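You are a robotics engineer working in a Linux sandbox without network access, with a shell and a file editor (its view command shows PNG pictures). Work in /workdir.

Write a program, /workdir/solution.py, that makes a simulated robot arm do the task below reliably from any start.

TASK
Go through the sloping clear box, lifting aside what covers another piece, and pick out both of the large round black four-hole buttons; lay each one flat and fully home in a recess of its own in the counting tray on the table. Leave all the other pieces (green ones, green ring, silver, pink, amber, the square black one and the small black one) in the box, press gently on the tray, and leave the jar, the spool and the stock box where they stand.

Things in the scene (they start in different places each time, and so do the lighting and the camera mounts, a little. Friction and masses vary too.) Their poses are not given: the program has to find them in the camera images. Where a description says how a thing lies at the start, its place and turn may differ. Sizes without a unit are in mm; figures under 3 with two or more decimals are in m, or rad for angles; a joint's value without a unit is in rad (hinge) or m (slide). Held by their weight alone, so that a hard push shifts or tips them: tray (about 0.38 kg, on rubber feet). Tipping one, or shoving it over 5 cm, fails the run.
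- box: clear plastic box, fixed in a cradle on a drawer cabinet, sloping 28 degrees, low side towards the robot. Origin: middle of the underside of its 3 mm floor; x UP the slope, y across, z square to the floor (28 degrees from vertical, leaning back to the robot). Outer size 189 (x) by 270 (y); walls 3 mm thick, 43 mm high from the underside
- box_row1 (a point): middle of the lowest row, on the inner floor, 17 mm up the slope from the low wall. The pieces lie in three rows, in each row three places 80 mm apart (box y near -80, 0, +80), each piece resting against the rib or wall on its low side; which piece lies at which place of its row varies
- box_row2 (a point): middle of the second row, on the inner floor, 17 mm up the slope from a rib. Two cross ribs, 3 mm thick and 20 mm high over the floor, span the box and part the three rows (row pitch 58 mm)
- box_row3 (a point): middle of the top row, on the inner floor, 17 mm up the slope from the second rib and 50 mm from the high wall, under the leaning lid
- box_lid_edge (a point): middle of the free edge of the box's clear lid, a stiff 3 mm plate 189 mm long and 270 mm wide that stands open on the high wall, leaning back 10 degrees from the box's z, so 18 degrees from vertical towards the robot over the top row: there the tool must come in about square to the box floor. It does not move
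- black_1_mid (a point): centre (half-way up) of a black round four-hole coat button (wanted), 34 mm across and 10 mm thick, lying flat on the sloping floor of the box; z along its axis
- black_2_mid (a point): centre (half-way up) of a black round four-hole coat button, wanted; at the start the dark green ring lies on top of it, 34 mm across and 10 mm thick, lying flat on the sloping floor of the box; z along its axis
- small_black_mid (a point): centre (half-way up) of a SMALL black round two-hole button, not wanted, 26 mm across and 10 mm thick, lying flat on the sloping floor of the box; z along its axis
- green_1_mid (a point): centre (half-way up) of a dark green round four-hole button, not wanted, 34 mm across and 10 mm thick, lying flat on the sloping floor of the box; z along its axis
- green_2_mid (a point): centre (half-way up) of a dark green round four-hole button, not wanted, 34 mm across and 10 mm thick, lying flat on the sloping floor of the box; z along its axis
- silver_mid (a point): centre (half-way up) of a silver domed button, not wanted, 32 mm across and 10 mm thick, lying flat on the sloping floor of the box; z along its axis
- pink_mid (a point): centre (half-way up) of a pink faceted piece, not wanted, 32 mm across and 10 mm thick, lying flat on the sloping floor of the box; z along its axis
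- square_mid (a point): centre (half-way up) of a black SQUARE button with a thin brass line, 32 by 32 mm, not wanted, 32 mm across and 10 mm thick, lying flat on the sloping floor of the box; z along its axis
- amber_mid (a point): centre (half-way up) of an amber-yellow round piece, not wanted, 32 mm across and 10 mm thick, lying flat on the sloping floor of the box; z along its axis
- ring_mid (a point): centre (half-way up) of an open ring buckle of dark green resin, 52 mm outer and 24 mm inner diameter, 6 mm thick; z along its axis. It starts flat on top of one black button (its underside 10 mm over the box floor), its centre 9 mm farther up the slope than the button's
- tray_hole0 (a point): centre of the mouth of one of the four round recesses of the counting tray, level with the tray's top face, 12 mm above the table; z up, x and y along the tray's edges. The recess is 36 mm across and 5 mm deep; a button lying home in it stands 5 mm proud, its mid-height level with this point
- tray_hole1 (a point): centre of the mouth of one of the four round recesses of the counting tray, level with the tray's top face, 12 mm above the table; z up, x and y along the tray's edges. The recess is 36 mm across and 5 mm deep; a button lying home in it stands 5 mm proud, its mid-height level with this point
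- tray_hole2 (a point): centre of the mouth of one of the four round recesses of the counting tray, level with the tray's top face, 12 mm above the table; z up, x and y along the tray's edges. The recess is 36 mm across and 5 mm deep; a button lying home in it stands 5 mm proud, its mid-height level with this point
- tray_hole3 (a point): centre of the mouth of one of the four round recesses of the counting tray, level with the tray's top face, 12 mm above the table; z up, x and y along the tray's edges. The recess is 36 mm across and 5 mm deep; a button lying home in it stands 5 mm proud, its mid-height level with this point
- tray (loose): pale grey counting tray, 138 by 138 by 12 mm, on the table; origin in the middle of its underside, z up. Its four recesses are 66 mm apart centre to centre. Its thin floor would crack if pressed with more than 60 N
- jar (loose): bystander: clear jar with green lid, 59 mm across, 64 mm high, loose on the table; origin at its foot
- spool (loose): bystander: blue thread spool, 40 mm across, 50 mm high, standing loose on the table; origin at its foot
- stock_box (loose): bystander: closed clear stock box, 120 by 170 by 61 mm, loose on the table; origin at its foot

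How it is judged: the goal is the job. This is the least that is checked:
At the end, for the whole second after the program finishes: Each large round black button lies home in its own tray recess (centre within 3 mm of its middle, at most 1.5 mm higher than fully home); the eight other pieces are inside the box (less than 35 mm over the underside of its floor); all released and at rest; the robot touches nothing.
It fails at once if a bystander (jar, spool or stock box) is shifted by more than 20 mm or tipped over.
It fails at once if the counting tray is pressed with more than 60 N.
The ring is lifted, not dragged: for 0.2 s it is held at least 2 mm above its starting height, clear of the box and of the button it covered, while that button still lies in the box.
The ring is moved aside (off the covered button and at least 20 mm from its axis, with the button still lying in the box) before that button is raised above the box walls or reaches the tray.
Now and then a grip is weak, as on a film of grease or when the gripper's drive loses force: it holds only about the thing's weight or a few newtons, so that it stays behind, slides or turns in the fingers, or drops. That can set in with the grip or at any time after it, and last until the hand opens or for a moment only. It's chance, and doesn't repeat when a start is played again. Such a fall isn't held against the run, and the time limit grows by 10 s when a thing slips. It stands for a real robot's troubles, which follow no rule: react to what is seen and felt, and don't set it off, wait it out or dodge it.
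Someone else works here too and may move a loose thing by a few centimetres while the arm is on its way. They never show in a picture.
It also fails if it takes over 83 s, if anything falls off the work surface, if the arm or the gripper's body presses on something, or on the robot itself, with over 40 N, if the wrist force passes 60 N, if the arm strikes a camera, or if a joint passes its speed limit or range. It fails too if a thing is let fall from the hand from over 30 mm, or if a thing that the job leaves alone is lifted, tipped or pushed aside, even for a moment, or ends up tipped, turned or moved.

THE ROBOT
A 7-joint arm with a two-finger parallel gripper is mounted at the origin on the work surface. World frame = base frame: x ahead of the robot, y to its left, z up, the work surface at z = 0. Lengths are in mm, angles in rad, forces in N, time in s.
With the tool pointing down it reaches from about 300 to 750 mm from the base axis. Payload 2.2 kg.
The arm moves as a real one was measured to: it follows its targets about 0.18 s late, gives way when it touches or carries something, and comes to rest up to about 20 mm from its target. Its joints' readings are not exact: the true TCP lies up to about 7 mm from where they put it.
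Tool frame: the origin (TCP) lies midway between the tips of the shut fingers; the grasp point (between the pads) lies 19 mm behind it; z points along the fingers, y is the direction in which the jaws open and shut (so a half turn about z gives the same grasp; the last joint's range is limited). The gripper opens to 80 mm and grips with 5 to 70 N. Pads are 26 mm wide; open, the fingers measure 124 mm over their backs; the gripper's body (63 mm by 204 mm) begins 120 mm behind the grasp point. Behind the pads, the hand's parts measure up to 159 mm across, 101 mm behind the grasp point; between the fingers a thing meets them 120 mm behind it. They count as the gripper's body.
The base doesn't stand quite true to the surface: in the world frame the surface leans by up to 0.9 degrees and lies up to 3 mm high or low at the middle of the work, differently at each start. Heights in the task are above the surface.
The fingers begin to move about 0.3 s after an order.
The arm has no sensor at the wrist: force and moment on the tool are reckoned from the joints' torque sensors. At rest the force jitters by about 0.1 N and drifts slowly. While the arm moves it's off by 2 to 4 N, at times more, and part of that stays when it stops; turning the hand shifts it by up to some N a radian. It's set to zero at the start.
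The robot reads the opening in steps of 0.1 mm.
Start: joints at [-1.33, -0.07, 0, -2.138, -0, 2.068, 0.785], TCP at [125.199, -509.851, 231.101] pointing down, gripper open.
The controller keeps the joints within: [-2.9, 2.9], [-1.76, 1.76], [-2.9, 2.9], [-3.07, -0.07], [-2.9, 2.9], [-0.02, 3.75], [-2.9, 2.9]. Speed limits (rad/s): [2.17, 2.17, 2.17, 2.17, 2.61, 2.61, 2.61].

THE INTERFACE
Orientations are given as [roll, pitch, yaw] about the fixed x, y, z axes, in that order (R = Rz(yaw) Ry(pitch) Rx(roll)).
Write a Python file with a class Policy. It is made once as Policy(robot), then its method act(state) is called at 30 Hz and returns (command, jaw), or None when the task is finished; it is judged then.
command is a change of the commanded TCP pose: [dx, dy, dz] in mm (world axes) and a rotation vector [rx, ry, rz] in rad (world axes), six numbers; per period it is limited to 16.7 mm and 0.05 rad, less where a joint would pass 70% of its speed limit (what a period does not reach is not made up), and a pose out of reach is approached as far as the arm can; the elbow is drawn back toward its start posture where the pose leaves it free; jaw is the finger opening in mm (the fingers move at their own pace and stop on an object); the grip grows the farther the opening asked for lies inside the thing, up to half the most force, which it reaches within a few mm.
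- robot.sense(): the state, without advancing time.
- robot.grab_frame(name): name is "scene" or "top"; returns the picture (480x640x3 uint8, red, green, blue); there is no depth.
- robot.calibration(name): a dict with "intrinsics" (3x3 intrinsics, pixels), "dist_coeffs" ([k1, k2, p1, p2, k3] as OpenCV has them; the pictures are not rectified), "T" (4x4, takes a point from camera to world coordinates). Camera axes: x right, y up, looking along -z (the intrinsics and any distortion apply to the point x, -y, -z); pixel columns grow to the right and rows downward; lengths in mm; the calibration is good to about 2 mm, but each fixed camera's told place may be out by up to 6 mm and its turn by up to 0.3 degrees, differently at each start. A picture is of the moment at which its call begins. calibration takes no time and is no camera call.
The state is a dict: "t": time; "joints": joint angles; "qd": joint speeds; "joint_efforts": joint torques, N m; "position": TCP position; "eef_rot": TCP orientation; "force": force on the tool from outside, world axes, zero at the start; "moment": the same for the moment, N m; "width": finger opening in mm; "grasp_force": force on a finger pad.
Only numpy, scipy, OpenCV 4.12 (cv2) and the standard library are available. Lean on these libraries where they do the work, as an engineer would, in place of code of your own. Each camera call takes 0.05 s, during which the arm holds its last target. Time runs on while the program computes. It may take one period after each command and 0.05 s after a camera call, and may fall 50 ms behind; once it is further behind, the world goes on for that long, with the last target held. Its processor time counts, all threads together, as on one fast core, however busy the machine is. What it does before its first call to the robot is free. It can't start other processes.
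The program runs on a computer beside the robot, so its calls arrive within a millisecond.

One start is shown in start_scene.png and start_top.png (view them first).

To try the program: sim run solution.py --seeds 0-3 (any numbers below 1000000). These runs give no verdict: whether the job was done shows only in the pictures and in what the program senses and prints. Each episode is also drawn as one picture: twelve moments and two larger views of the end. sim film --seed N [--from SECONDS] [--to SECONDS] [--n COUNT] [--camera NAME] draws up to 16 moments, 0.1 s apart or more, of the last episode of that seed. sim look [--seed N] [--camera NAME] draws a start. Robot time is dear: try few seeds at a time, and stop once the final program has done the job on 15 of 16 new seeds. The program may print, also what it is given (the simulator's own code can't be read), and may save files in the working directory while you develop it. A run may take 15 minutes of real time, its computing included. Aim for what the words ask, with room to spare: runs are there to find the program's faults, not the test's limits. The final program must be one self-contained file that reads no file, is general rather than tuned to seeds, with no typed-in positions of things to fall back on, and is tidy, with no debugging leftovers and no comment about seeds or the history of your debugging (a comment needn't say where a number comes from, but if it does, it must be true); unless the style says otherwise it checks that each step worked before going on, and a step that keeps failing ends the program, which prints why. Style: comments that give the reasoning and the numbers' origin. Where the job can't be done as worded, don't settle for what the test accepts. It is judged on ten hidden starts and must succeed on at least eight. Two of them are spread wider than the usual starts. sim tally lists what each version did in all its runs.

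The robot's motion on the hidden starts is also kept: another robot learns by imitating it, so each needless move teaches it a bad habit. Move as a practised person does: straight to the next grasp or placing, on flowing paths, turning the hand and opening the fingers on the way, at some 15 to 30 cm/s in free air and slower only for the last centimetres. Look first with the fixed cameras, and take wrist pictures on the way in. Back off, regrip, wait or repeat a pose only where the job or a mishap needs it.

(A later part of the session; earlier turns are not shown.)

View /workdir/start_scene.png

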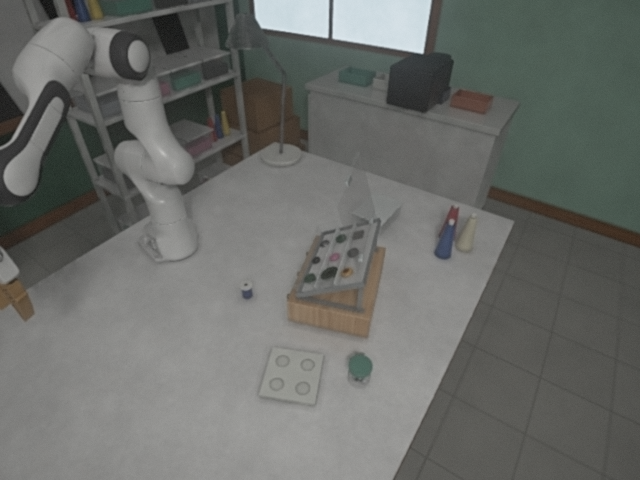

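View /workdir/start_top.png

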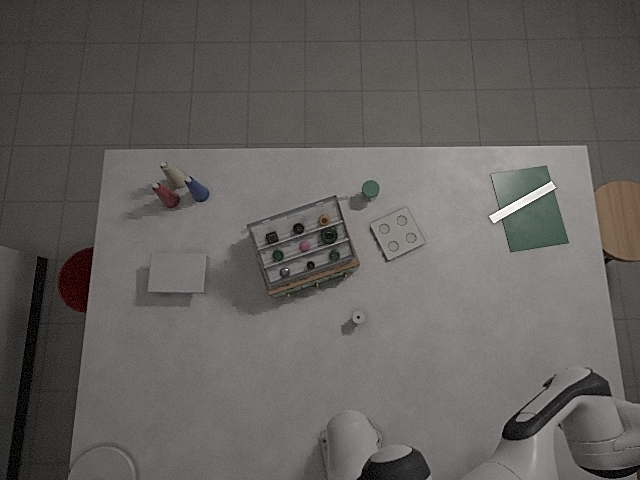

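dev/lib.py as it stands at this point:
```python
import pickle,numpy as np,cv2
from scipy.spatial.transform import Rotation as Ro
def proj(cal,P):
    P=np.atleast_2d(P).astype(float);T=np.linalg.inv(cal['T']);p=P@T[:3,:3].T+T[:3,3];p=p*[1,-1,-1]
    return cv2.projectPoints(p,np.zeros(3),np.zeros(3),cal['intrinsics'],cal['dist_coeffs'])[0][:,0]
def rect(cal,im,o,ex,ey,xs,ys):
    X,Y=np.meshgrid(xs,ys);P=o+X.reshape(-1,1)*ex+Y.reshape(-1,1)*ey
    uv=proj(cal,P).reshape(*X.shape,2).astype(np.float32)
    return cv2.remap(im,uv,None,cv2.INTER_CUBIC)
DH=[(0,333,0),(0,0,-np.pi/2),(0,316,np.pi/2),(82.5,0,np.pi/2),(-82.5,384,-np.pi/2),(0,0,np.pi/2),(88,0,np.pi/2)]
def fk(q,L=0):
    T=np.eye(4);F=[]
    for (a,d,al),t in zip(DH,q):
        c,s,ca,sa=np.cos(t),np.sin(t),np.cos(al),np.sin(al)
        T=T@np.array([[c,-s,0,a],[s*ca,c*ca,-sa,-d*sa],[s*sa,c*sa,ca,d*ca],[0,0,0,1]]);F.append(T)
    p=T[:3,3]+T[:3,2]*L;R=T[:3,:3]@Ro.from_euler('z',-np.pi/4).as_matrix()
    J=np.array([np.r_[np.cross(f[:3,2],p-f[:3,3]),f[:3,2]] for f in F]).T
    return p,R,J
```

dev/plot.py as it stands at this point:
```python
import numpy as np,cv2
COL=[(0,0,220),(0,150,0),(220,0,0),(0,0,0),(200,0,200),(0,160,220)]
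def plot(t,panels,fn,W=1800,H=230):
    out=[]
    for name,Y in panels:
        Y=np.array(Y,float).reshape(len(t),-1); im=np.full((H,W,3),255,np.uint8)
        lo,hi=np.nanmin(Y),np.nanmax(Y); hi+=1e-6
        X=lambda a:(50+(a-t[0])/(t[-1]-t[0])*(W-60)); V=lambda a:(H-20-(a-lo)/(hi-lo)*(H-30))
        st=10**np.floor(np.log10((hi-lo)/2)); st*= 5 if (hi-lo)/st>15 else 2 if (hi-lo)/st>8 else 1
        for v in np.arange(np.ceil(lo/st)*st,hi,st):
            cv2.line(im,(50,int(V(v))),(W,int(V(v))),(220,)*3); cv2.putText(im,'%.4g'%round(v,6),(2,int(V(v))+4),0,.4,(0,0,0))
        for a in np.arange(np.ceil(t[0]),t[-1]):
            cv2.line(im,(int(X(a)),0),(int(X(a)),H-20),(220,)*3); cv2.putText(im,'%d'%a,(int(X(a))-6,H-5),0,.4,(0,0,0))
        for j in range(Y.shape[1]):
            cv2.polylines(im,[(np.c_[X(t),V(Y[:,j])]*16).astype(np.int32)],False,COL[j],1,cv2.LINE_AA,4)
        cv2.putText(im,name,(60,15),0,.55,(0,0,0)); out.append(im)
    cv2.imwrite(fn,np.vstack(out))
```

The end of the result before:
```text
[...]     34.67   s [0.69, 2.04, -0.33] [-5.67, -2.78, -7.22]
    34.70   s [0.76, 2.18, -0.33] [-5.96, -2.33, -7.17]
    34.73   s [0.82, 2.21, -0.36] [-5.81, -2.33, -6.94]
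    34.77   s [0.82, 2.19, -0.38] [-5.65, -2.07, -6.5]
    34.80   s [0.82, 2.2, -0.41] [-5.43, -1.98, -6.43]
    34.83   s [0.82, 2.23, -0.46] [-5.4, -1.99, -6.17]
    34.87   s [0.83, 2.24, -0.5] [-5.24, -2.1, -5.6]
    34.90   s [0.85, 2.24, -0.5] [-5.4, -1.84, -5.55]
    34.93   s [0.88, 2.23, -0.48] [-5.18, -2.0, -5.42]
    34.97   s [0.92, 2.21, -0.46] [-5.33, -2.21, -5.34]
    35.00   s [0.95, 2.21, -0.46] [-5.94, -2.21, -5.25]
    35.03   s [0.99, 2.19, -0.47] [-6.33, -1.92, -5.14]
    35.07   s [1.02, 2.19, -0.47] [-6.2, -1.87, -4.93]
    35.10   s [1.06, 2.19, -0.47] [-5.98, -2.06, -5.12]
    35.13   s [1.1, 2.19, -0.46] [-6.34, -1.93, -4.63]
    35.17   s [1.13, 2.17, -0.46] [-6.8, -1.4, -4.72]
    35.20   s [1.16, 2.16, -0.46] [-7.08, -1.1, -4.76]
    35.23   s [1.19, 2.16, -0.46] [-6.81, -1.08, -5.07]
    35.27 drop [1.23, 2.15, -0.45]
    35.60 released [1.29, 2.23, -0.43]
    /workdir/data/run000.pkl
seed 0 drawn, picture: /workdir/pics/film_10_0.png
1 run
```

View /workdir/pics/film_10_0.png

```bash
cd /workdir/dev; sed -i 's/_V=2/_V=1/' wrap.py; cat > pl.py <<'E'
import sys,glob
from lib import *
from plot import plot
n=sys.argv[1];d=pickle.load(open('../data/run%03d.pkl'%int(n),'rb'));a,b=(map(float,sys.argv[2:4]) if len(sys.argv)>2 else (0,99));L=[l for l in d['log'] if a<=l['t']<=b];g=lambda k:np.array([l[k] for l in L])
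t=g('t');v=np.gradient(g('position'),t,axis=0)
plot(t,[('speed',np.linalg.norm(v,axis=1)),('err',np.clip(g('err')[:,:3],-6,6)),('F',g('force')),('w',np.c_[g('width'),g('jaw'),g('grasp_force')])],'p1.png',H=220)
E
python3 pl.py 0
```

View /workdir/dev/p1.png

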